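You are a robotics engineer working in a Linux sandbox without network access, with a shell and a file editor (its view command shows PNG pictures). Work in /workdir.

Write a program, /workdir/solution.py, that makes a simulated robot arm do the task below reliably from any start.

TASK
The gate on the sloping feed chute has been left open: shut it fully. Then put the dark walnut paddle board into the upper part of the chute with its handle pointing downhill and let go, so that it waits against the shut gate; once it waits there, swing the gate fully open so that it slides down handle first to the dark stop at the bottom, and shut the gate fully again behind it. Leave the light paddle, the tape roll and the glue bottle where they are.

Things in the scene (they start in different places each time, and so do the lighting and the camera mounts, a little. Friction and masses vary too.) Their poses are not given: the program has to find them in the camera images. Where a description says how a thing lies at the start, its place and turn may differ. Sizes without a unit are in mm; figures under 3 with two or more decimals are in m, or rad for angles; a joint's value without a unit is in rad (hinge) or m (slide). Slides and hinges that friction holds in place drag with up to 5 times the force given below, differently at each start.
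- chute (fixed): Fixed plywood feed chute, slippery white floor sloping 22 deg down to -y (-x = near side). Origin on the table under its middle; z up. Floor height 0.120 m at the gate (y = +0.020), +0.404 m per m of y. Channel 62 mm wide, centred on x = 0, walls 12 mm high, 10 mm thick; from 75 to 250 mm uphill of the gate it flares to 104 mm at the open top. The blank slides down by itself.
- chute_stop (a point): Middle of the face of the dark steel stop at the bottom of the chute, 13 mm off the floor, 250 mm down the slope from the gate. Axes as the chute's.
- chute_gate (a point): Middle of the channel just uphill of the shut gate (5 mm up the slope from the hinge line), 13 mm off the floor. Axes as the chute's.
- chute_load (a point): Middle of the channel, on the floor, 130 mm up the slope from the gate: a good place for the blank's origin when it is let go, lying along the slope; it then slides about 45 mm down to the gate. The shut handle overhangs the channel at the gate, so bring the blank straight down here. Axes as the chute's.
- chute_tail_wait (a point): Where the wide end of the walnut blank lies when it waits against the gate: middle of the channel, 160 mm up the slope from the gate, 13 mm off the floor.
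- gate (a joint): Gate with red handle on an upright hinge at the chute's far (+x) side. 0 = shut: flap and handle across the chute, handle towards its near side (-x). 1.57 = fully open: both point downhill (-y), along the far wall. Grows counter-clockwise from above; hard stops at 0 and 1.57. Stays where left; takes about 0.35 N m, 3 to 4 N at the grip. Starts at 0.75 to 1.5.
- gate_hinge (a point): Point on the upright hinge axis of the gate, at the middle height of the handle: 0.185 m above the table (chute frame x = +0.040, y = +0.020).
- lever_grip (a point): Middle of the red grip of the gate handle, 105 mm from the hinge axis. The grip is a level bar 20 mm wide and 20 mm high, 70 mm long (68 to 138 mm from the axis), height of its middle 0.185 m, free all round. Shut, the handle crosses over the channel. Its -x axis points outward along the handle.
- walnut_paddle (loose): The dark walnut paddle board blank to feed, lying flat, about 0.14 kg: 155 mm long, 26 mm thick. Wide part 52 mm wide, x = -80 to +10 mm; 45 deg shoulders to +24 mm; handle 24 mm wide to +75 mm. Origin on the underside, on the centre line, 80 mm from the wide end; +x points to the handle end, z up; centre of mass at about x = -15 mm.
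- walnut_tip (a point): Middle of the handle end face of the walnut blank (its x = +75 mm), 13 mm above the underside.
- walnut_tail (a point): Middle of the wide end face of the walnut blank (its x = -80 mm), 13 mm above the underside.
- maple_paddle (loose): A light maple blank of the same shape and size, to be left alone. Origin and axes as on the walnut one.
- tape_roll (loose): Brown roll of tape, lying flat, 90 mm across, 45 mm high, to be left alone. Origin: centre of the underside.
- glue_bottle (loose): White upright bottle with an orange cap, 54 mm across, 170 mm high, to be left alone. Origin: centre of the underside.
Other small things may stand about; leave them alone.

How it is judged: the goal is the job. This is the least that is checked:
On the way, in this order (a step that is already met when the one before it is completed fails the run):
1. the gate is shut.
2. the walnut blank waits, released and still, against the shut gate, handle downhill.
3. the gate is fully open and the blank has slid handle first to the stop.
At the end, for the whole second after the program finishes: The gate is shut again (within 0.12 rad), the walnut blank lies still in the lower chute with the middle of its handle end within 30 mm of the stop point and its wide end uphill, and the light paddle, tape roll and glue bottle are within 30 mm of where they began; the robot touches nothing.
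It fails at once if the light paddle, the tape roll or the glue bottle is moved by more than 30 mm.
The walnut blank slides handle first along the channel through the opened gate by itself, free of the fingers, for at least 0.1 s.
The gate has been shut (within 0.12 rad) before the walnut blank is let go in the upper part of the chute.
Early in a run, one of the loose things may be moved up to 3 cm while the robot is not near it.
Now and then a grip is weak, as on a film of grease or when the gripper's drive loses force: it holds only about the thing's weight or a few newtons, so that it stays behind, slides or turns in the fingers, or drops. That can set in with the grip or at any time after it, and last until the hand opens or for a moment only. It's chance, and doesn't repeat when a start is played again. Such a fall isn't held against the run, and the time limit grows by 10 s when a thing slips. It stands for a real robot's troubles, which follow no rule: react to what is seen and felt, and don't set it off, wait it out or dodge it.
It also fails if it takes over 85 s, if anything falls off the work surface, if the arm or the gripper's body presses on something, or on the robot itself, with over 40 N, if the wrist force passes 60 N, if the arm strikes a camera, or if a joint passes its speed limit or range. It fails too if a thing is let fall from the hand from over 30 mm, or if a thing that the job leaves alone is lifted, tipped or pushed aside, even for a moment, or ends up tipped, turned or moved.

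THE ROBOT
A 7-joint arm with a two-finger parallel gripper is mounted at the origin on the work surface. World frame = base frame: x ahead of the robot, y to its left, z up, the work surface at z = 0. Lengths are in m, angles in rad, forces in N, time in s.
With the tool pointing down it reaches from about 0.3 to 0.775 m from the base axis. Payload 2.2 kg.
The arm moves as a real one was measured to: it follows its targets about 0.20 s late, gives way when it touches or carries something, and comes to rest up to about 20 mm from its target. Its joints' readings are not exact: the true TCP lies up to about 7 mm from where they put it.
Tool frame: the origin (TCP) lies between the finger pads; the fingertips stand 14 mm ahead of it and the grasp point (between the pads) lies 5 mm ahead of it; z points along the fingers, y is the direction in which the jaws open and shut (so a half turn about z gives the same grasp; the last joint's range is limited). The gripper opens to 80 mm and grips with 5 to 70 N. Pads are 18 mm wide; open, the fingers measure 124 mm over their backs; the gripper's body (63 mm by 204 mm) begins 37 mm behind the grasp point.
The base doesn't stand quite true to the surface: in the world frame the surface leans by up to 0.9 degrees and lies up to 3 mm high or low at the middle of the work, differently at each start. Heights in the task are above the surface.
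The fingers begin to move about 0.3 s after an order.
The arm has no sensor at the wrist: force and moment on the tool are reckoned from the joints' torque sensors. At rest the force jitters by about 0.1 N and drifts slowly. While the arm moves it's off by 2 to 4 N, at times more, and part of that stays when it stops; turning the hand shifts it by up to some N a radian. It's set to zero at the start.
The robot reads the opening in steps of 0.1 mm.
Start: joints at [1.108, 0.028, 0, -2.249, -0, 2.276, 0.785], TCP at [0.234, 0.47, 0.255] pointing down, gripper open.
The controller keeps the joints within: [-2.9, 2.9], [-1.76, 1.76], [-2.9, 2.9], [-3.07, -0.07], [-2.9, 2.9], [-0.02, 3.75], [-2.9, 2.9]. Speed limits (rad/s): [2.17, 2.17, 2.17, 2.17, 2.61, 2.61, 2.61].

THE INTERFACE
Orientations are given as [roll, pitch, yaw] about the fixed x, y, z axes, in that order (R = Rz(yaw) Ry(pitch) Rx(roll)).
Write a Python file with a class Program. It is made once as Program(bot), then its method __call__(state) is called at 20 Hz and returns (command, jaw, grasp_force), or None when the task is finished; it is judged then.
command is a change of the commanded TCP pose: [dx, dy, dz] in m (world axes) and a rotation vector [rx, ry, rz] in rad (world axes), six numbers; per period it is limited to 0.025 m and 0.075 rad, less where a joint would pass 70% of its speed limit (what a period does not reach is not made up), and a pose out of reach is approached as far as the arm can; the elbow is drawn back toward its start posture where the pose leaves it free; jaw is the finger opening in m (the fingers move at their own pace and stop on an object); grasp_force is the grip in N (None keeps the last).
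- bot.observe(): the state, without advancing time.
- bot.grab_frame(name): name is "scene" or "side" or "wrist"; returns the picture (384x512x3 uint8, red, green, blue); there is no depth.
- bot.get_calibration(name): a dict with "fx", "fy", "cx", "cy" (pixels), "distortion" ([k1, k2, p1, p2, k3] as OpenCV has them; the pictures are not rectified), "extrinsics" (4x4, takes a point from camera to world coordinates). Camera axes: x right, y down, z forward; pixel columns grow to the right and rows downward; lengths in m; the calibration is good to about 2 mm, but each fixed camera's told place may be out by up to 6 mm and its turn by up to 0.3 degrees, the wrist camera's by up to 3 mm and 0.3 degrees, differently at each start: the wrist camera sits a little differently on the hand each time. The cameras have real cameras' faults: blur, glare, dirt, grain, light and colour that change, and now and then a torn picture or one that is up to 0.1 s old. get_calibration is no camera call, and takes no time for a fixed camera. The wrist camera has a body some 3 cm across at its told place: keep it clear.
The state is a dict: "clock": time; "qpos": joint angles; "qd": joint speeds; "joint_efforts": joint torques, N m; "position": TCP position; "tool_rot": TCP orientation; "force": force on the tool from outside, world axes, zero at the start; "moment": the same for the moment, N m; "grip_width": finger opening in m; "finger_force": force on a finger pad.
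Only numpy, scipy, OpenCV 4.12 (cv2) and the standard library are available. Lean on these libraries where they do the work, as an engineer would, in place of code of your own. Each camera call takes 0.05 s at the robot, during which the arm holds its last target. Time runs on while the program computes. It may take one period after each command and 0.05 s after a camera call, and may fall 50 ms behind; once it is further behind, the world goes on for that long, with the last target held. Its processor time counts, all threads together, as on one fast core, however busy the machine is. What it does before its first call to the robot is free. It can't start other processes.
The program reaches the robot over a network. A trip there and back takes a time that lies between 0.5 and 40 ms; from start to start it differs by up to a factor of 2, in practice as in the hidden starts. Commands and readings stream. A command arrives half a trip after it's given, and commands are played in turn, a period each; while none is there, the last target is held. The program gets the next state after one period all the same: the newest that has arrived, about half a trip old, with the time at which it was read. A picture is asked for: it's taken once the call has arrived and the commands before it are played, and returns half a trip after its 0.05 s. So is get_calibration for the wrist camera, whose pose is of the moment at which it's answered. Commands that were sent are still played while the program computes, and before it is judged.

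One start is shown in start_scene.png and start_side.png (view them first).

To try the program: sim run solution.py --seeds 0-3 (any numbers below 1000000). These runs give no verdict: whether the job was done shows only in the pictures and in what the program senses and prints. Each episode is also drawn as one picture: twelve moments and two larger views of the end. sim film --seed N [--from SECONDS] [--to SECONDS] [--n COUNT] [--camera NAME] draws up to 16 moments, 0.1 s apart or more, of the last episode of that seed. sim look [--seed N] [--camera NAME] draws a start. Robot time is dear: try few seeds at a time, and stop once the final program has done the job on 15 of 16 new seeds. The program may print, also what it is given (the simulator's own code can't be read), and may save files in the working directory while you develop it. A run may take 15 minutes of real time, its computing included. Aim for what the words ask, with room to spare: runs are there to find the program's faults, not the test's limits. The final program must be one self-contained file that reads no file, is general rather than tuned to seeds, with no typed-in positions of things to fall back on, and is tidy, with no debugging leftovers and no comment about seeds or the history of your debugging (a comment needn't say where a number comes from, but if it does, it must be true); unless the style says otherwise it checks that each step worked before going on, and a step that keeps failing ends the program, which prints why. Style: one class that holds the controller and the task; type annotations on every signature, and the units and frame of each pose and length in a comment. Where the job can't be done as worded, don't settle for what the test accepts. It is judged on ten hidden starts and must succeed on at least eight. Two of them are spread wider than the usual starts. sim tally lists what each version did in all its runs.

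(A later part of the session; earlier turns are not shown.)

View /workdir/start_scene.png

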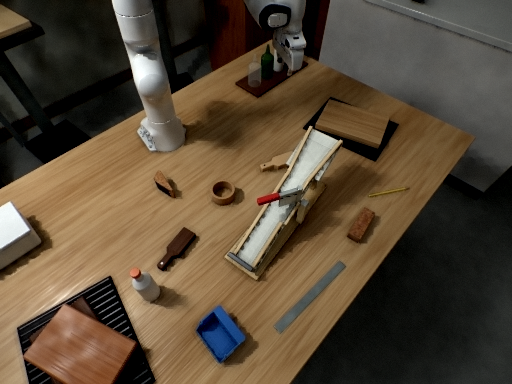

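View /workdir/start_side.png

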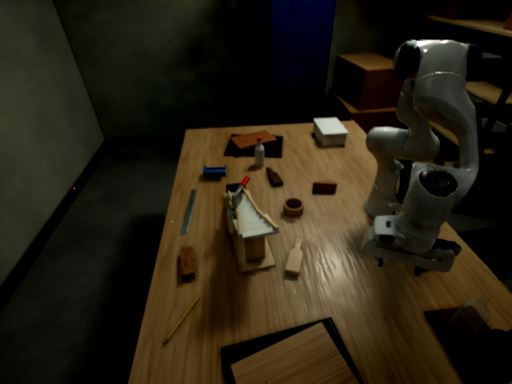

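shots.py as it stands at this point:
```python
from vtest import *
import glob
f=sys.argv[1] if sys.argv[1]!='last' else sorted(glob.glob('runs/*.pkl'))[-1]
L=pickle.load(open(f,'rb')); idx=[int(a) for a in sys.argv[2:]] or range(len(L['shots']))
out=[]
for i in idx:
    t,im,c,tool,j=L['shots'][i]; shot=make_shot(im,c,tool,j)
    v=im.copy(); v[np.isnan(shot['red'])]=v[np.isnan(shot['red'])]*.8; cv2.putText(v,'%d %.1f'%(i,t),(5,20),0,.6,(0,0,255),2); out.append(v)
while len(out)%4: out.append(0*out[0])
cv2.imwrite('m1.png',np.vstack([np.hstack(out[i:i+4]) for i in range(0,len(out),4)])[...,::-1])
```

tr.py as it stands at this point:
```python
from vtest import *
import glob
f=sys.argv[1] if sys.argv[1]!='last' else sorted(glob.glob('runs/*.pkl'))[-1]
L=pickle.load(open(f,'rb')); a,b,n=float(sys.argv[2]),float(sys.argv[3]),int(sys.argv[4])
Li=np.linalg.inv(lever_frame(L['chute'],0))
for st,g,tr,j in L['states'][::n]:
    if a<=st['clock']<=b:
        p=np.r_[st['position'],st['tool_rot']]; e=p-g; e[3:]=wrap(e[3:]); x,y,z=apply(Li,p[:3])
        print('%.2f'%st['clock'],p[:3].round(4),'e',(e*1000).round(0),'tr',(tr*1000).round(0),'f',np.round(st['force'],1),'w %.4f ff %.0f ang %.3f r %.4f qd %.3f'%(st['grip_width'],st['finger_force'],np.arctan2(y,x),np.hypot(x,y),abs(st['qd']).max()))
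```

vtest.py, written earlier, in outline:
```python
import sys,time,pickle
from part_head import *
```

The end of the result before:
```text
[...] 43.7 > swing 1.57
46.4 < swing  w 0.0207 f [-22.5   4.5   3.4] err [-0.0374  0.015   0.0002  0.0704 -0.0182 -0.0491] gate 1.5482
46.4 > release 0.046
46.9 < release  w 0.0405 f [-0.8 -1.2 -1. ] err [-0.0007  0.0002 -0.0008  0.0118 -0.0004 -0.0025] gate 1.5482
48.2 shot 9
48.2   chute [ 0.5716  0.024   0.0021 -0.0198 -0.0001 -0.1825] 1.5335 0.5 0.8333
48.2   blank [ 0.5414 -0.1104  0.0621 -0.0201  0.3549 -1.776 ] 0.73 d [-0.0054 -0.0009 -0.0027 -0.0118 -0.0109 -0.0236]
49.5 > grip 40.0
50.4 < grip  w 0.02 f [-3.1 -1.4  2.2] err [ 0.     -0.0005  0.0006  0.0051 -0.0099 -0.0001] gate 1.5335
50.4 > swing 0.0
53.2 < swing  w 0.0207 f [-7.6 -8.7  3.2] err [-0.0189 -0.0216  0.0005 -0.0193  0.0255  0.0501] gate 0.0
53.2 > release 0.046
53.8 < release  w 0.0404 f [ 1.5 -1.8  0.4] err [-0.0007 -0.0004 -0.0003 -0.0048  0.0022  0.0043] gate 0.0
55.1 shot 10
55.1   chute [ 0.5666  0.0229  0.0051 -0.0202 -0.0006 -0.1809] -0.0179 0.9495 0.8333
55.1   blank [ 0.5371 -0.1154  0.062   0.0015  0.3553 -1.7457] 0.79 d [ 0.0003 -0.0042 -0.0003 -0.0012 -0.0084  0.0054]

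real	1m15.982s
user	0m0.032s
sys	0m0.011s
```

```bash
cd /workdir; python3 shots.py runs/r_22672946.pkl 3 4 5 6 7 8 9 10; cp m1.png m2.png; python3 shots.py runs/r_22666992.pkl 0 1 2 3 4 5 6 7 8 9 10 11;  python3 tr.py runs/r_22672946.pkl 20.3 22.4 1; head -8 runs/r_22666992.txt
```

View /workdir/m1.png

View /workdir/m2.png

```text
20.34 [0.4483 0.2716 0.0257] e [-2. -0.  1. 13. 12.  0.] tr [  8.  -0.  -3. -10.   5.  13.] f [-2.1 -0.7 -0.6] w 0.0800 ff 0 ang -0.790 r 0.2857 qd 0.058
20.39 [0.4487 0.2717 0.025 ] e [-1. -0. -0. 12. 12.  0.] tr [  8.  -0.  -3. -10.   5.  13.] f [-2.5 -1.9  0.2] w 0.0800 ff 0 ang -0.791 r 0.2856 qd 0.047
20.44 [0.4491 0.2719 0.0246] e [-1. -0. -1. 11. 11.  1.] tr [  8.  -0.  -3. -10.   5.  13.] f [-2.9 -1.7  0.2] w 0.0800 ff 0 ang -0.793 r 0.2855 qd 0.045
20.49 [0.4495 0.272  0.0245] e [-0.  0. -1. 10. 10.  1.] tr [  8.  -0.  -3. -10.   5.  13.] f [-1.9 -1.6  1.2] w 0.0800 ff 0 ang -0.794 r 0.2854 qd 0.037
20.54 [0.4498 0.272  0.0245] e [-0.  0. -1.  9.  9.  1.] tr [  8.  -0.  -3. -10.   5.  13.] f [-1.1 -1.3  1. ] w 0.0800 ff 0 ang -0.795 r 0.2852 qd 0.022
20.59 [0.45   0.2721 0.0245] e [ 0.  0. -1.  8.  9.  1.] tr [  8.  -0.  -3. -10.   5.  13.] f [-1.3 -1.3  1.6] w 0.0800 ff 0 ang -0.796 r 0.2852 qd 0.013
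20.64 [0.4501 0.2721 0.0246] e [ 0.  0. -1.  8.  8.  2.] tr [  8.  -0.  -3. -10.   5.  13.] f [-1.1 -1.   1.7] w 0.0800 ff 0 ang -0.796 r 0.2851 qd 0.005
20.69 [0.4502 0.2721 0.0246] e [ 0.  0. -1.  7.  8.  2.] tr [  8.  -0.  -3. -10.   5.  13.] f [-0.5 -0.9  1.1] w 0.0800 ff 0 ang -0.797 r 0.2851 qd 0.004
20.74 [0.4503 0.2722 0.0246] e [ 0.  0. -1.  7.  8.  2.] tr [  8.  -0.  -3. -10.   5.  13.] f [-0.4 -0.8  1.4] w 0.0783 ff 0 ang -0.797 r 0.2851 qd 0.004
20.79 [0.4503 0.2722 0.0247] e [ 0.  0. -0.  7.  8.  2.] tr [  8.  -0.  -3. -10.   5.  13.] f [-0.5 -0.6  1.2] w 0.0745 ff 0 ang -0.797 r 0.2851 qd 0.002
20.84 [0.4503 0.2722 0.0247] e [ 0.  0. -0.  7.  8.  2.] tr [  8.  -0.  -3. -10.   5.  13.] f [-0.5 -0.2  1.1] w 0.0699 ff 0 ang -0.797 r 0.2851 qd 0.002
20.89 [0.4503 0.2722 0.0247] e [ 1.  0. -0.  7.  8.  2.] tr [  8.  -0.  -3. -10.   5.  13.] f [-0.6 -0.1  0.6] w 0.0651 ff 0 ang -0.797 r 0.2850 qd 0.003
20.94 [0.4503 0.2722 0.0247] e [ 1.  0. -0.  7.  8.  2.] tr [  8.  -0.  -3. -10.   5.  13.] f [-1.3  0.2  1.3] w 0.0601 ff 0 ang -0.797 r 0.2850 qd 0.004
20.99 [0.4503 0.2722 0.0247] e [ 1.  0. -0.  7.  8.  2.] tr [  8.  -0.  -3. -10.   5.  13.] f [-1.6 -0.1  1.1] w 0.0552 ff 0 ang -0.797 r 0.2851 qd 0.003
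21.04 [0.4504 0.2722 0.0247] e [ 1.  0. -0.  7.  8.  2.] tr [  8.  -0.  -3. -10.   5.  13.] f [-1.5 -0.8 -0. ] w 0.0517 ff 50 ang -0.797 r 0.2850 qd 0.006
21.09 [0.4504 0.2721 0.0247] e [ 1.  0. -0.  7.  8.  2.] tr [  8.  -0.  -3. -10.   5.  13.] f [-1.8 -0.6  1.3] w 0.0517 ff 50 ang -0.797 r 0.2850 qd 0.004
21.14 [0.4504 0.2721 0.0247] e [ 1.  0. -0.  7.  8.  2.] tr [  8.  -0.  -3. -10.   5.  13.] f [-1.8 -0.6  1.4] w 0.0517 ff 50 ang -0.797 r 0.2850 qd 0.001
21.19 [0.4504 0.2721 0.0247] e [ 1.  0. -0.  7.  8.  2.] tr [  8.  -0.  -3. -10.   5.  13.] f [-1.8 -0.6  1.4] w 0.0517 ff 50 ang -0.797 r 0.2850 qd 0.002
21.24 [0.4507 0.2722 0.0248] e [ 1.  0. -1.  6.  8.  2.] tr [  8.  -0.  -3. -10.   4.  13.] f [-2.2 -1.4  2.1] w 0.0520 ff 16 ang -0.798 r 0.2849 qd 0.008
21.29 [0.4507 0.2722 0.0248] e [ 1.  0. -3.  6.  8.  3.] tr [  8.  -0.  -3. -11.   4.  13.] f [-1.9 -1.4  1.8] w 0.0520 ff 7 ang -0.798 r 0.2848 qd 0.002
21.34 [0.4508 0.2722 0.0248] e [ 1.  0. -6.  6.  8.  3.] tr [  7.  -0.  -3. -11.   3.  13.] f [-2.  -1.3  1.8] w 0.0520 ff 6 ang -0.798 r 0.2848 qd 0.002
21.39 [0.4508 0.2722 0.0248] e [  1.   0. -10.   6.   8.   3.] tr [  7.  -0.  -3. -12.   2.  12.] f [-2.  -1.3  1.6] w 0.0520 ff 6 ang -0.798 r 0.2848 qd 0.001
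21.44 [0.4508 0.2722 0.0249] e [  1.   0. -14.   6.   8.   3.] tr [  7.  -0.  -3. -12.   2.  12.] f [-2.3 -1.4  1.3] w 0.0520 ff 6 ang -0.798 r 0.2848 qd 0.003
21.49 [0.4509 0.2723 0.0249] e [  1.   0. -18.   6.   8.   3.] tr [  7.  -0.  -3. -12.   2.  12.] f [-1.8 -1.7  0.5] w 0.0520 ff 6 ang -0.799 r 0.2848 qd 0.008
21.54 [0.4511 0.2724 0.0251] e [  1.   0. -22.   5.   7.   3.] tr [  7.  -0.  -3. -12.   2.  12.] f [-1.1 -1.3  0. ] w 0.0520 ff 6 ang -0.800 r 0.2848 qd 0.013
21.59 [0.4516 0.2727 0.0256] e [  2.   1. -25.   4.   6.   3.] tr [  7.  -0.  -3. -12.   2.  12.] f [-1.3 -2.3 -0.9] w 0.0520 ff 6 ang -0.802 r 0.2848 qd 0.030
21.64 [0.4523 0.2731 0.0269] e [  2.   1. -25.   2.   5.   3.] tr [  7.  -0.  -3. -12.   1.  12.] f [-1.3 -2.7 -1.5] w 0.0520 ff 6 ang -0.804 r 0.2847 qd 0.063
21.69 [0.4533 0.2737 0.029 ] e [  3.   2. -24.  -1.   3.   3.] tr [  7.  -0.  -2. -12.   1.  12.] f [-3.4 -2.1 -0.8] w 0.0520 ff 6 ang -0.808 r 0.2846 qd 0.092
21.74 [0.4547 0.2744 0.0317] e [  6.   2. -21.  -5.   0.   3.] tr [  7.  -0.  -1. -12.   1.  12.] f [-2.1 -1.7 -2.6] w 0.0520 ff 6 ang -0.814 r 0.2845 qd 0.114
21.79 [0.456  0.2751 0.0348] e [  9.   3. -18.  -9.  -2.   3.] tr [  6.  -1.  -0. -11.   1.  11.] f [-1.7 -2.7 -1.8] w 0.0520 ff 6 ang -0.819 r 0.2843 qd 0.126
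21.84 [0.457  0.2757 0.0378] e [ 13.   3. -15. -11.  -3.   3.] tr [  6.  -1.   0. -11.   2.  11.] f [-1.8 -0.7 -0.5] w 0.0518 ff 6 ang -0.823 r 0.2842 qd 0.126
21.89 [0.4578 0.2762 0.0406] e [ 18.   2. -13. -14.  -4.   3.] tr [  5.  -1.   1. -10.   2.  11.] f [ 1.1 -2.3 -0.1] w 0.0464 ff 0 ang -0.826 r 0.2841 qd 0.114
21.94 [0.4583 0.2765 0.0431] e [ 23.   2. -10. -15.  -5.   4.] tr [ 5. -1.  2. -9.  2. 11.] f [-0.4 -2.6 -0. ] w 0.0364 ff 0 ang -0.828 r 0.2840 qd 0.110
21.99 [0.4581 0.2763 0.045 ] e [ 27.   1.  -8. -16.  -5.   4.] tr [ 5. -2.  2. -9.  2. 11.] f [ 0.4 -2.7 -0.7] w 0.0264 ff 0 ang -0.827 r 0.2840 qd 0.111
22.04 [0.4569 0.2758 0.0462] e [ 30.  -0.  -7. -16.  -5.   4.] tr [ 4. -2.  2. -8.  2. 11.] f [-0.5 -3.  -0.9] w 0.0165 ff 0 ang -0.822 r 0.2842 qd 0.131
22.09 [0.4546 0.2751 0.047 ] e [ 31.  -2.  -6. -14.  -4.   5.] tr [ 4. -2.  2. -8.  2. 10.] f [-1.4 -3.4 -0.7] w 0.0069 ff 0 ang -0.814 r 0.2849 qd 0.170
22.14 [0.4512 0.2746 0.0473] e [ 30.  -3.  -6. -12.  -2.   8.] tr [ 4. -2.  2. -8.  2. 10.] f [-0.4 -2.7  0. ] w 0.0024 ff 0 ang -0.803 r 0.2862 qd 0.194
22.19 [0.4472 0.2744 0.0474] e [27. -3. -6. -8. -0. 11.] tr [ 3. -2.  2. -7.  2. 10.] f [ 0.2 -3.9  0.7] w 0.0008 ff 0 ang -0.791 r 0.2883 qd 0.203
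22.24 [0.4428 0.2746 0.0474] e [22. -3. -7. -5.  2. 16.] tr [ 3. -2.  3. -7.  2.  9.] f [-1.3 -2.  -0.8] w 0.0004 ff 0 ang -0.779 r 0.2910 qd 0.201
22.29 [0.4385 0.275  0.0475] e [ 18.  -2. -12.  -2.   4.  20.] tr [ 2. -2.  3. -7.  2.  8.] f [-1.7 -2.3 -0.3] w 0.0004 ff 0 ang -0.768 r 0.2938 qd 0.184
22.34 [0.4346 0.2755 0.0478] e [ 14.  -2. -19.   1.   6.  23.] tr [ 1. -1.  3. -7.  2.  7.] f [-0.2 -3.2 -1.2] w 0.0004 ff 0 ang -0.758 r 0.2965 qd 0.159
22.39 [0.4316 0.276  0.0484] e [ 11.  -1. -28.   2.   7.  24.] tr [ 1. -1.  3. -7.  2.  6.] f [-1.  -2.4  1.1] w 0.0004 ff 0 ang -0.751 r 0.2986 qd 0.128
3.1 shot 0
3.1   chute [ 0.6447 -0.0739  0.0065 -0.001   0.0093 -0.1999] 1.0526 0.8898 0.8056
3.1   blank [ 0.456  -0.1519  0.0052 -0.0011  0.0006 -1.0042] 0.98 d [ 0.0021 -0.0001 -0.0013 -0.0011  0.0006  0.043 ]
5.3 shot 1
5.3   chute [ 0.6451 -0.0795  0.0072 -0.0026  0.0088 -0.1999] 1.0405 0.5362 0.7778
6.6 > grip 40.0
7.5 < grip  w 0.02 f [-0.3  0.6 -0.8] err [ 0.0027  0.0012 -0.0014  0.0168 -0.0005  0.0213] gate 1.0405
7.5 > swing 0.0
```

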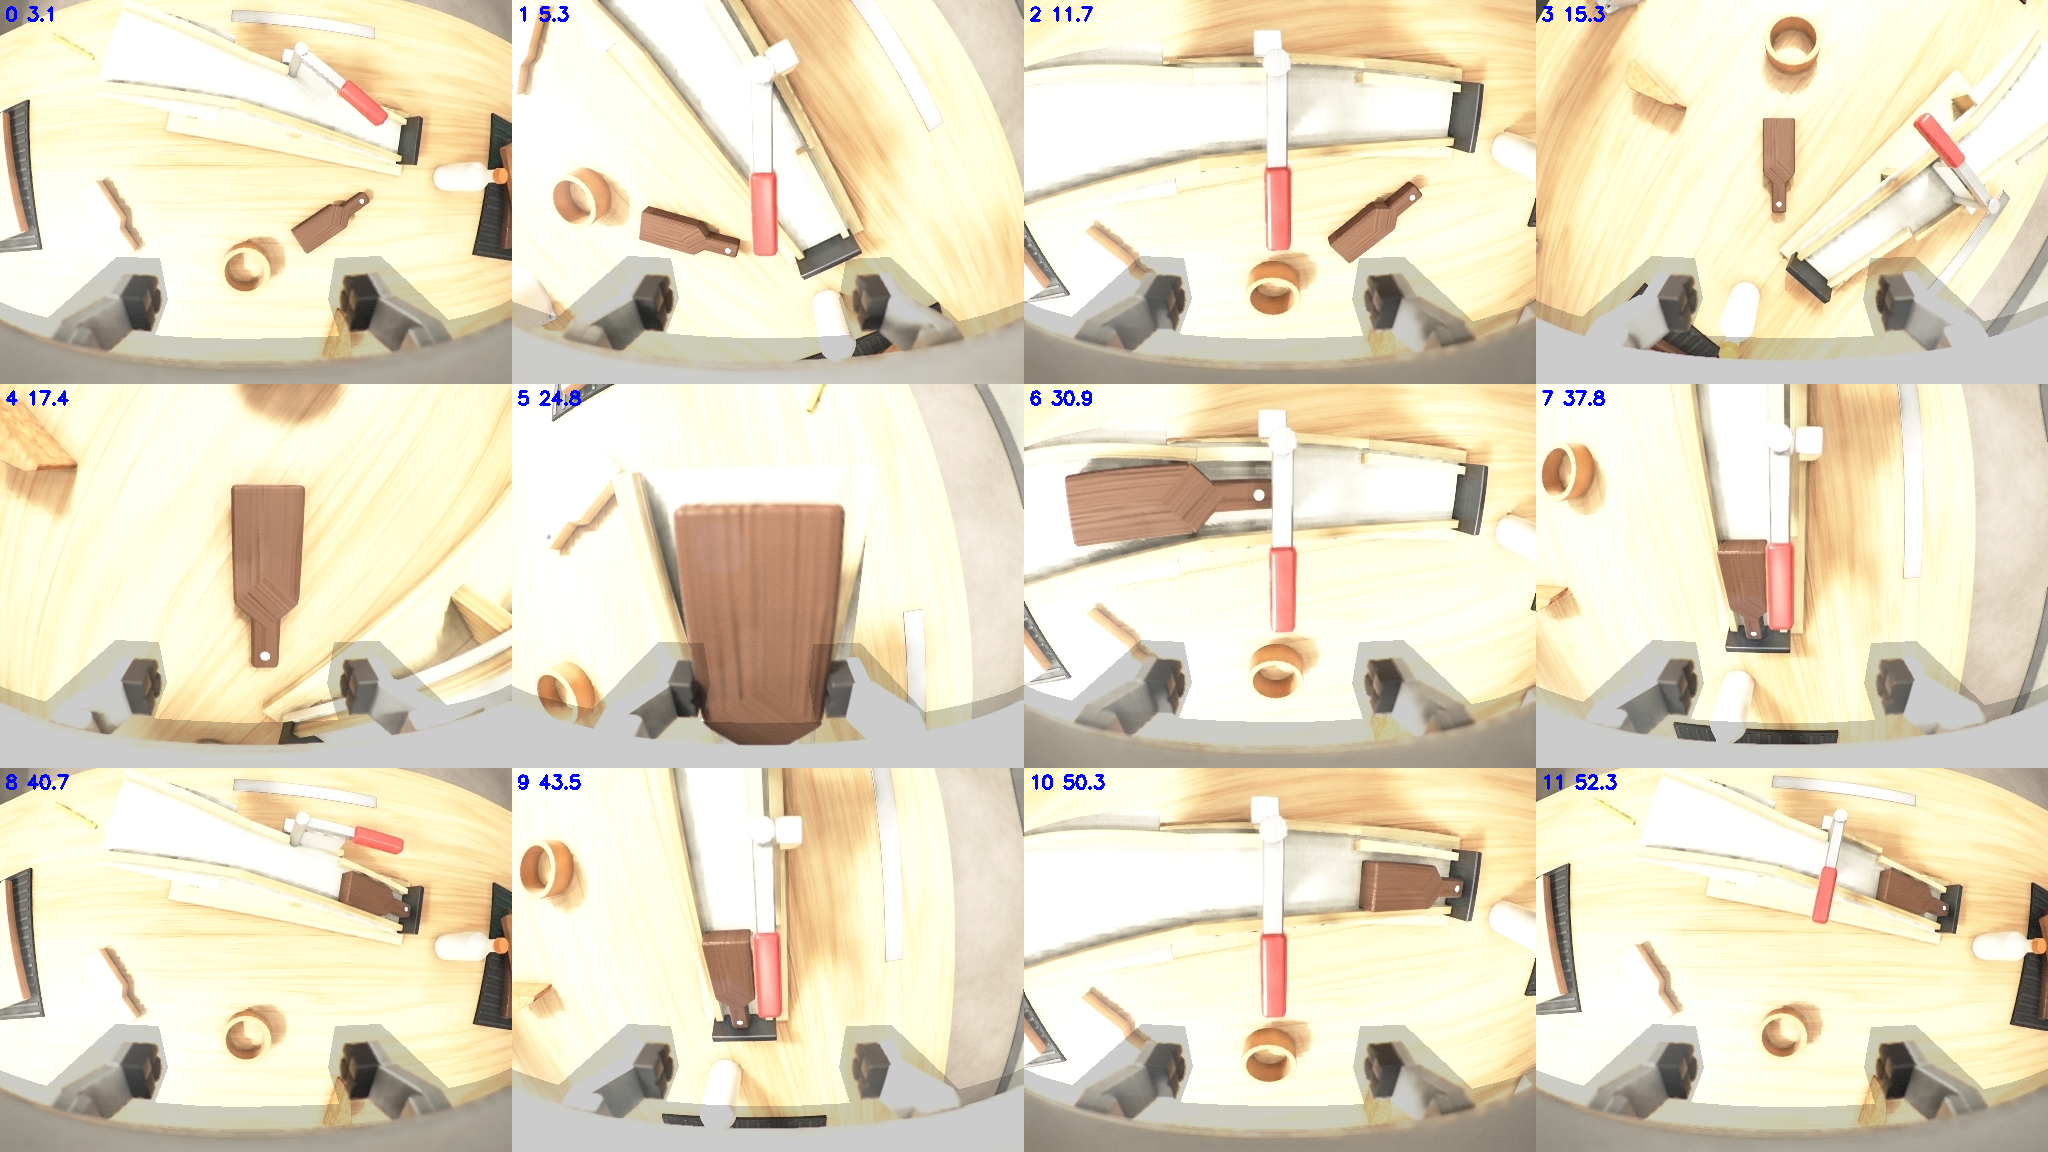

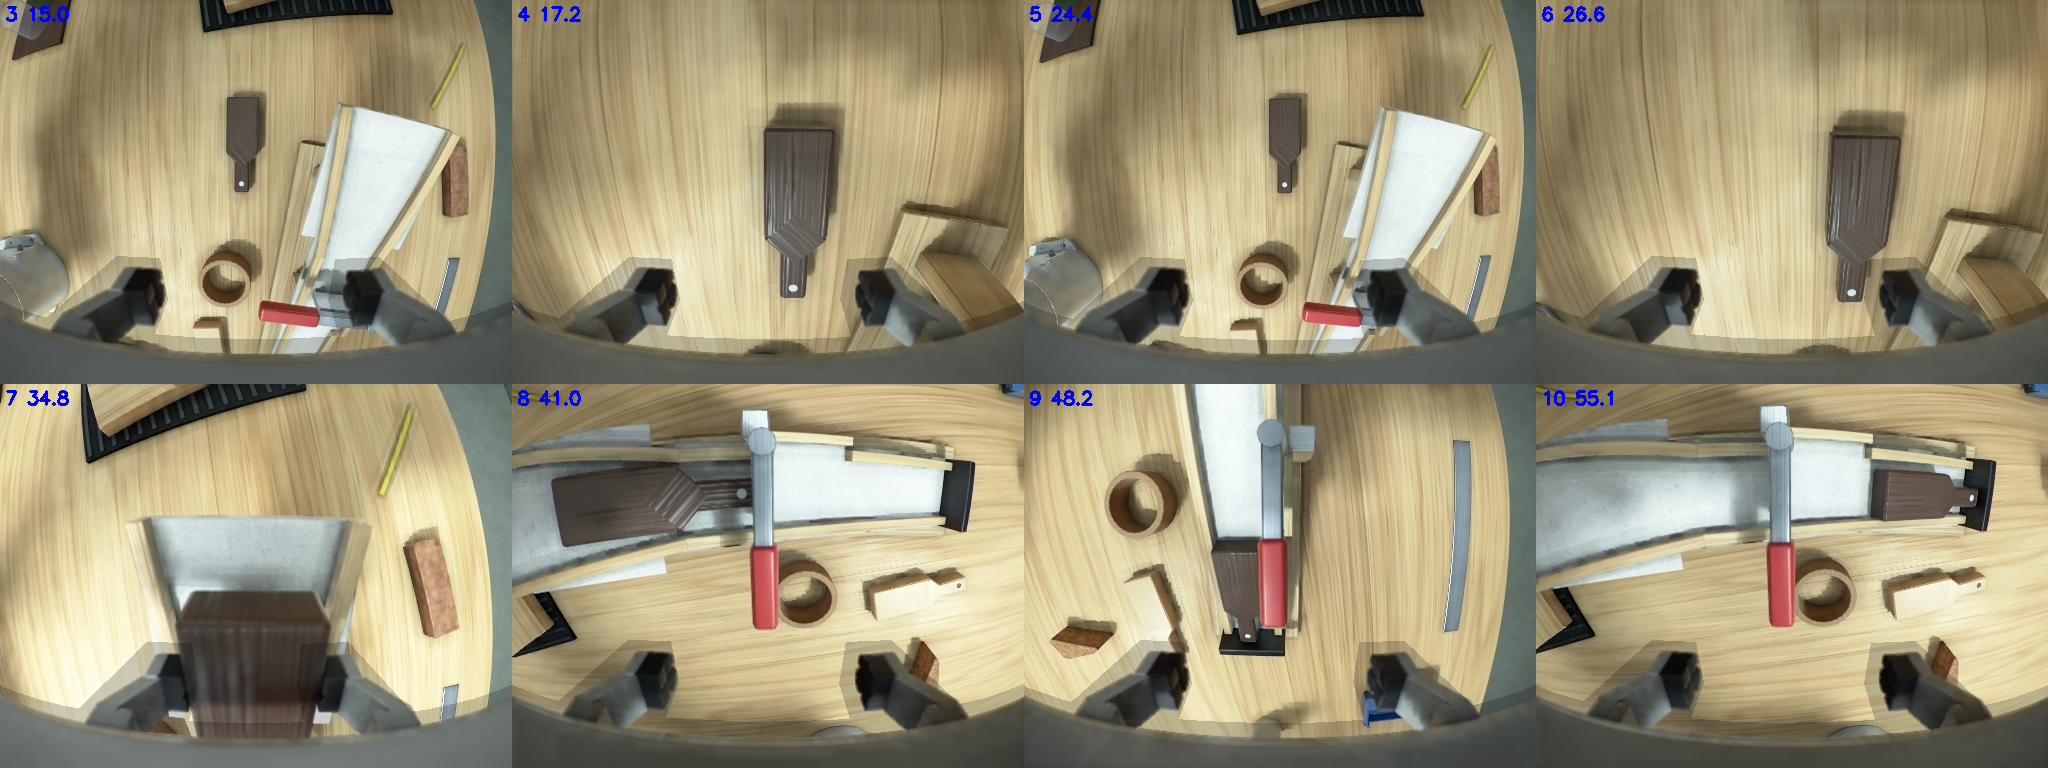

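```bash
cd /workdir; python3 tr.py runs/r_22666992.pkl 25.6 27.3 2;echo;  python3 tr.py runs/r_22653611.pkl 25.8 27.8 2; echo;  python3 tr.py runs/r_22657134.pkl 27.4 29 2; python3 - <<'E'
from vtest import *
import glob
out=[]
for f in sorted(glob.glob('runs/*.pkl')+glob.glob('old/*.pkl')):
    L=pickle.load(open(f,'rb'))
    for k in (0,3):
        shot=make_shot(*L['shots'][k][1:])
        b,q=find_blank(shot,frame_of((.52,0,0,0,0,0)),(.33,.4))
        grey, cells = top_view(shot, "grey", frame_of((*b[:2,3], .045, 0, 0, 0)),(0.26, 0.26), .002)
        grey = np.uint8(np.clip(170 + 130 * np.nan_to_num(grey - np.nanmedian(grey)), 0, 255))
        v=cv2.cvtColor(grey,cv2.COLOR_GRAY2BGR)
        c=cv2.HoughCircles(grey, cv2.HOUGH_GRADIENT_ALT, 1, 2, param1=100, param2=.7,minRadius=15, maxRadius=25)
        print(f,k,c)
        if c is not None:
            for x,y,r in c[0]: cv2.circle(v,(int(x),int(y)),int(r),(0,255,0))
        out.append(cv2.resize(v,(390,390)))
cv2.imwrite('m1.png',np.vstack([np.hstack(out[0::2]),np.hstack(out[1::2])]))
E
```

View /workdir/m1.png

```text
25.62 [0.6776 0.074  0.2318] e [ 1.  2. 12.  4. 37. -8.] tr [  3.  -0.   4. -21. -13.   3.] f [-2.6  0.5  1.9] w 0.0517 ff 50 ang -1.276 r 0.1359 qd 0.219
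25.73 [0.6767 0.0728 0.2262] e [ 0.  0.  7.  5. 23. -8.] tr [  3.  -0.   4. -22. -14.   4.] f [-3.1  0.5  2.1] w 0.0517 ff 50 ang -1.270 r 0.1348 qd 0.182
25.82 [0.6762 0.0718 0.2215] e [-0. -1.  3.  5. 13. -8.] tr [  3.  -0.   4. -23. -16.   5.] f [-2.4  0.3  0.4] w 0.0517 ff 50 ang -1.265 r 0.1338 qd 0.112
25.93 [0.6761 0.0713 0.219 ] e [-0. -1.  0.  5.  8. -7.] tr [  3.   0.   4. -24. -17.   7.] f [-2.3 -0.   1. ] w 0.0517 ff 50 ang -1.264 r 0.1334 qd 0.049
26.02 [0.6762 0.0716 0.2185] e [-0. -1.  2.  4.  5. -5.] tr [  3.   0.   4. -24. -17.   7.] f [-1.5  0.5  2.8] w 0.0517 ff 50 ang -1.265 r 0.1337 qd 0.024
26.12 [0.6764 0.0723 0.2187] e [ 0. -0.  5.  3.  3. -3.] tr [  3.   0.   4. -24. -17.   7.] f [-1.3 -0.3  2. ] w 0.0517 ff 50 ang -1.267 r 0.1343 qd 0.019
26.23 [0.6764 0.0728 0.2183] e [ 0.  0.  7.  1.  2. -2.] tr [  3.   0.   4. -24. -17.   7.] f [-2.4 -0.9  0.8] w 0.0517 ff 50 ang -1.268 r 0.1349 qd 0.033
26.32 [0.6762 0.073  0.2168] e [-0.  1.  8.  1.  2. -2.] tr [  3.   0.   4. -24. -17.   7.] f [-3.4 -0.7 -0.1] w 0.0517 ff 50 ang -1.266 r 0.1351 qd 0.043
26.43 [0.676  0.073  0.2143] e [-0.  1.  8.  1.  2. -2.] tr [  3.   0.   4. -24. -17.   7.] f [-3.5 -1.7  1.7] w 0.0517 ff 50 ang -1.265 r 0.1351 qd 0.046
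26.52 [0.6759 0.0729 0.2114] e [-0.  0.  7.  1.  2. -2.] tr [  3.   0.   4. -24. -17.   7.] f [-2.6  0.4  0.6] w 0.0517 ff 50 ang -1.264 r 0.1350 qd 0.047
26.62 [0.6762 0.0725 0.2093] e [-0.  0.  8. -0.  3. -2.] tr [  3.   0.   4. -24. -17.   7.] f [-3.8 -2.2  1.8] w 0.0517 ff 50 ang -1.267 r 0.1346 qd 0.047
26.73 [0.6767 0.0716 0.2093] e [ 0. -1. 10. -3.  3. -2.] tr [  3.   0.   4. -24. -17.   7.] f [-3.2 -1.4  2.1] w 0.0517 ff 50 ang -1.270 r 0.1337 qd 0.020
26.82 [0.6769 0.0711 0.2087] e [ 1. -1. 12. -5.  3. -1.] tr [  3.   0.   4. -24. -17.   7.] f [-2.6 -2.6  4.3] w 0.0517 ff 50 ang -1.271 r 0.1332 qd 0.034
26.93 [0.6773 0.0706 0.2081] e [ 1. -2. 14. -7.  3. -1.] tr [  3.   0.   4. -24. -17.   7.] f [-3.5 -1.9  4.8] w 0.0517 ff 50 ang -1.273 r 0.1326 qd 0.029
27.02 [0.6776 0.0701 0.2077] e [0. 0. 0. 0. 0. 0.] tr [  3.   0.   4. -24. -17.   7.] f [-2.3 -0.8  6.1] w 0.0517 ff 50 ang -1.275 r 0.1321 qd 0.031
27.12 [0.678  0.0695 0.2073] e [ 0. -1. -0. -2.  0.  0.] tr [  3.   0.   4. -24. -17.   7.] f [-2.2 -1.6  4.8] w 0.0517 ff 50 ang -1.278 r 0.1314 qd 0.020
27.23 [0.6784 0.0686 0.2081] e [ 1. -2.  0. -4. -0. -0.] tr [  3.   0.   4. -24. -17.   7.] f [-2.4  0.7  2.9] w 0.0517 ff 50 ang -1.280 r 0.1305 qd 0.022

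25.88 [0.5251 0.2491 0.2403] e [ 1. -1.  6.  4. -0. -5.] tr [  3.  -1.   3. -28.  -8.  14.] f [ 0.1 -0.4 -0.6] w 0.0518 ff 50 ang -1.337 r 0.1696 qd 0.082
25.98 [0.5249 0.2491 0.2362] e [ 0. -1.  2.  5. -1. -3.] tr [  3.  -1.   2. -29.  -7.  15.] f [ 1.1 -0.4 -0.9] w 0.0518 ff 50 ang -1.336 r 0.1697 qd 0.054
26.07 [0.5251 0.2492 0.2341] e [ 0. -1.  1.  5. -1. -2.] tr [  3.  -1.   2. -29.  -7.  15.] f [ 1.6 -1.1 -1.7] w 0.0518 ff 50 ang -1.337 r 0.1697 qd 0.033
26.18 [0.5253 0.2493 0.2335] e [ 1. -0.  3.  4. -1. -1.] tr [  3.  -1.   2. -29.  -7.  15.] f [ 0.9 -2.2 -1. ] w 0.0518 ff 50 ang -1.338 r 0.1698 qd 0.033
26.27 [0.5253 0.2495 0.2333] e [ 1. -0.  5.  2. -1. -0.] tr [  3.  -1.   2. -29.  -7.  15.] f [ 0.6 -2.1 -2. ] w 0.0518 ff 50 ang -1.339 r 0.1699 qd 0.033
26.38 [0.5252 0.2496 0.2324] e [ 1. -0.  7.  1. -2.  0.] tr [  3.  -1.   2. -29.  -7.  15.] f [-0.8 -2.4 -1.7] w 0.0518 ff 50 ang -1.338 r 0.1701 qd 0.042
26.48 [0.525  0.2496 0.2303] e [ 0. -0.  7.  1. -2.  0.] tr [  3.  -1.   2. -29.  -7.  15.] f [ 0.6 -1.3 -2.3] w 0.0518 ff 50 ang -1.337 r 0.1702 qd 0.050
26.57 [0.5249 0.2496 0.2277] e [ 0. -0.  7.  1. -2.  0.] tr [  3.  -1.   2. -29.  -7.  15.] f [-0.7 -3.6 -2.5] w 0.0518 ff 50 ang -1.336 r 0.1703 qd 0.053
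26.68 [0.5248 0.2495 0.2249] e [ 0. -0.  7.  1. -2.  0.] tr [  3.  -1.   2. -29.  -7.  15.] f [-0.3 -2.5 -0.8] w 0.0518 ff 50 ang -1.336 r 0.1702 qd 0.053
26.77 [0.5249 0.2495 0.2222] e [ 0. -0.  7.  2. -2.  0.] tr [  3.  -1.   2. -29.  -7.  15.] f [-0.7 -1.1 -0.7] w 0.0518 ff 50 ang -1.336 r 0.1702 qd 0.050
26.88 [0.5249 0.2495 0.2196] e [ 0. -0.  7.  2. -2.  0.] tr [  3.  -1.   2. -29.  -7.  15.] f [-0.3 -1.8  0.1] w 0.0518 ff 50 ang -1.336 r 0.1703 qd 0.050
26.98 [0.5249 0.2496 0.2172] e [ 0. -0.  7.  2. -2.  0.] tr [  3.  -1.   2. -29.  -7.  15.] f [-0.8 -0.7 -1.3] w 0.0518 ff 50 ang -1.337 r 0.1703 qd 0.048
27.07 [0.525  0.2496 0.2148] e [ 0. -0.  7.  1. -2.  0.] tr [  3.  -1.   2. -29.  -7.  15.] f [-0.9 -2.   0.2] w 0.0518 ff 50 ang -1.337 r 0.1703 qd 0.061
27.18 [0.5258 0.249  0.2144] e [ 1. -1.  9. -2. -2.  0.] tr [  3.  -1.   2. -29.  -7.  15.] f [-0.1 -1.5  1.1] w 0.0518 ff 50 ang -1.341 r 0.1695 qd 0.034
27.27 [0.5264 0.2486 0.214 ] e [ 2. -1. 11. -5. -3.  1.] tr [  3.  -1.   2. -29.  -7.  15.] f [-1.2 -2.3  2.4] w 0.0518 ff 50 ang -1.343 r 0.1690 qd 0.036
27.38 [0.5267 0.2483 0.2138] e [0. 0. 0. 0. 0. 0.] tr [  3.  -1.   2. -29.  -7.  15.] f [-3.6 -2.3  4.3] w 0.0518 ff 51 ang -1.344 r 0.1687 qd 0.024
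27.48 [0.5268 0.2483 0.2137] e [ 0. -0. -0. -1. -1.  0.] tr [  3.  -1.   2. -29.  -7.  15.] f [-4.  -4.1  6.4] w 0.0517 ff 52 ang -1.345 r 0.1686 qd 0.017
27.57 [0.5268 0.2482 0.2138] e [ 0. -0.  0. -1. -1.  1.] tr [  3.  -1.   2. -29.  -7.  15.] f [-2.9 -2.2  3.1] w 0.0517 ff 52 ang -1.345 r 0.1685 qd 0.006
27.68 [0.5268 0.2482 0.2138] e [ 0. -0.  0. -1. -1.  1.] tr [  3.  -1.   2. -29.  -7.  15.] f [-2.8 -2.1  3.3] w 0.0517 ff 52 ang -1.345 r 0.1685 qd 0.010
27.77 [0.5251 0.2488 0.213 ] e [-2.  0. -1.  3. -1.  1.] tr [  3.  -1.   2. -29.  -7.  15.] f [-9.7 -3.2  4.2] w 0.0564 ff 5 ang -1.336 r 0.1696 qd 0.076

27.47 [0.5862 0.183  0.2333] e [-0. -0.  0.  4.  3. -1.] tr [  3.   0.   2. -21. -14.   9.] f [-1.1  2.5 -3. ] w 0.0525 ff 49 ang -1.315 r 0.1763 qd 0.051
27.57 [0.5865 0.1831 0.2321] e [-0.  0.  2.  4.  2. -0.] tr [  3.   0.   2. -21. -14.   9.] f [-1.6  1.5 -3.4] w 0.0525 ff 49 ang -1.317 r 0.1763 qd 0.046
27.67 [0.5868 0.1832 0.2321] e [ 0.  0.  4.  3.  1. -0.] tr [  3.   0.   2. -21. -14.   9.] f [-2.6  1.1 -3.2] w 0.0525 ff 49 ang -1.319 r 0.1763 qd 0.044
27.77 [0.5869 0.1832 0.2317] e [ 0.  0.  6.  2. -0. -0.] tr [  3.   0.   2. -21. -14.   9.] f [-1.3  0.  -2.7] w 0.0525 ff 49 ang -1.319 r 0.1763 qd 0.045
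27.87 [0.5868 0.1833 0.2301] e [ 0.  0.  7.  1. -1.  0.] tr [  3.   0.   2. -21. -14.   9.] f [-0.6  0.7 -1.6] w 0.0525 ff 49 ang -1.319 r 0.1764 qd 0.050
27.97 [0.5866 0.1832 0.2277] e [ 0.  0.  7.  1. -1. -0.] tr [  3.   0.   2. -21. -14.   9.] f [-0.4  0.7 -2.7] w 0.0525 ff 49 ang -1.318 r 0.1764 qd 0.058
28.07 [0.5865 0.1833 0.2248] e [-0.  0.  7.  2. -2. -0.] tr [  3.   0.   2. -21. -14.   9.] f [ 0.   1.1 -0.8] w 0.0525 ff 49 ang -1.318 r 0.1765 qd 0.058
28.17 [0.5865 0.1833 0.2221] e [-0.  0.  7.  2. -2. -0.] tr [  3.   0.   2. -21. -14.   9.] f [-1.3 -0.4 -2. ] w 0.0525 ff 49 ang -1.318 r 0.1766 qd 0.058
28.27 [0.5865 0.1834 0.2195] e [-0.  0.  7.  2. -2. -0.] tr [  3.   0.   2. -21. -14.   9.] f [ 0.4  1.4 -0.8] w 0.0525 ff 49 ang -1.318 r 0.1766 qd 0.055
28.37 [0.5865 0.1834 0.2169] e [-0.  0.  7.  2. -3. -0.] tr [  3.   0.   2. -21. -14.   9.] f [-0.1 -1.2 -1.3] w 0.0525 ff 49 ang -1.318 r 0.1767 qd 0.054
28.47 [0.5865 0.1835 0.2145] e [-0.  0.  7.  2. -3. -0.] tr [  3.   0.   2. -21. -14.   9.] f [-0.2  0.3 -2.6] w 0.0525 ff 49 ang -1.319 r 0.1767 qd 0.055
28.57 [0.5871 0.1833 0.2129] e [ 1.  0.  8.  0. -4. -1.] tr [  3.   0.   2. -21. -14.   9.] f [-0.2 -0.4  0.3] w 0.0525 ff 49 ang -1.321 r 0.1764 qd 0.041
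28.67 [0.5877 0.1827 0.2125] e [ 1. -0. 10. -2. -4. -2.] tr [  3.   0.   2. -21. -14.   9.] f [-0.1 -1.5  1.9] w 0.0525 ff 49 ang -1.324 r 0.1756 qd 0.039
28.77 [0.5882 0.1822 0.2122] e [0. 0. 0. 0. 0. 0.] tr [  3.   0.   2. -21. -14.   9.] f [ 0.4 -3.1  2.6] w 0.0525 ff 49 ang -1.326 r 0.1750 qd 0.043
28.87 [0.5888 0.1817 0.2119] e [ 1. -0. -0. -3. -1. -1.] tr [  3.   0.   2. -21. -14.   9.] f [ 0.  -2.1  3.7] w 0.0525 ff 49 ang -1.328 r 0.1744 qd 0.033
28.97 [0.5889 0.1815 0.2119] e [ 1. -1. -0. -3. -2. -1.] tr [  3.   0.   2. -21. -14.   9.] f [ 0.3 -1.8  0.3] w 0.0525 ff 49 ang -1.328 r 0.1741 qd 0.038
old/r_22446926.pkl 0 [[[ 82.     233.      20.5237]
  [132.     161.      19.5176]
  [234.     217.      20.6062]
  [158.      60.      20.6365]
  [128.     158.      20.0638]
  [ 53.      78.      19.3272]]]
old/r_22446926.pkl 3 [[[ 72.     236.      20.0051]
  [ 75.     230.      21.0228]
  [ 79.     228.      19.5706]
  [200.     237.      20.2431]
  [189.     143.      19.2032]
  [197.     232.      20.8109]
  [165.      21.      19.6807]
  [129.     151.      20.1199]
  [ 91.     216.      18.4041]
  [ 91.     220.      20.5093]
  [152.      60.      19.2627]
  [155.      42.      20.0977]
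  [150.      64.      19.8047]]]
runs/r_22653611.pkl 0 [[[ 97.     253.      20.7638]
  [184.     231.      20.5411]
  [116.      29.      20.9895]
  [180.     123.      20.3191]
  [193.     231.      20.3433]
  [166.      83.      19.1752]
  [164.      89.      19.3832]
  [129.      26.      21.1159]
  [133.      31.      19.3791]
  [ 98.     236.      19.6441]
  [113.      94.      17.7057]]]
runs/r_22653611.pkl 3 [[[ 91.     239.      20.3564]
  [186.     219.      20.6293]
  [ 89.     246.      20.2208]
  [ 93.     233.      18.898 ]
  [174.     225.      20.1067]
  [161.      40.      20.0674]
  [168.     109.      19.9103]
  [174.     212.      20.8493]
  [163.      59.      20.2115]
  [162.     100.      22.2179]
  [174.      35.      19.4862]
  [160.      67.      22.041 ]
  [158.     103.      18.7044]
  [158.      59.      19.6469]
  [ 87.     217.      19.4743]
  [ 25.     177.      19.5317]
  [246.      78.      19.1039]
  [150.5     95.      21.1546]
  [100.     145.      21.4699]
  [190.      36.      18.7426]
  [149.     136.      17.4033]]]
runs/r_22657134.pkl 0 [[[103.      63.      20.245 ]
  [115.      62.      19.6466]
  [117.      56.      20.4442]
  [129.     145.      19.6688]
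  [142.     105.      19.2079]
  [138.     130.      19.816 ]
  [128.      54.      18.8853]]]
runs/r_22657134.pkl 3 [[[109.      69.      19.9277]
  [115.      77.      19.4061]
  [229.      84.      19.6789]
  [ 99.      28.      19.9071]
  [228.      91.      21.6011]
  [126.      67.      21.5313]
  [131.      67.      19.0399]]]
runs/r_22666992.pkl 0 [[[ 92.     211.      19.1684]
  [ 85.     214.      19.8083]
  [ 96.     213.      19.3825]
  [ 94.     207.      20.5581]
  [ 99.     199.      19.0232]
  [ 95.     195.      19.3737]]]
runs/r_22666992.pkl 3 [[[ 86.     217.      20.1698]
  [ 90.     214.      19.54  ]
  [ 85.     222.      19.3357]
  [204.      94.      19.9016]
  [215.     213.      20.9816]]]
runs/r_22672946.pkl 0 [[[102.      14.      20.0798]
  [115.      21.      19.9675]
  [235.     241.      19.7011]]]
runs/r_22672946.pkl 3 [[[110.      23.      20.3495]
  [134.     155.      19.8896]
  [109.      15.      20.7978]
  [111.      29.      20.2599]
  [118.      29.      20.37  ]
  [120.      36.      19.7658]
  [121.     116.      20.6576]]]
```

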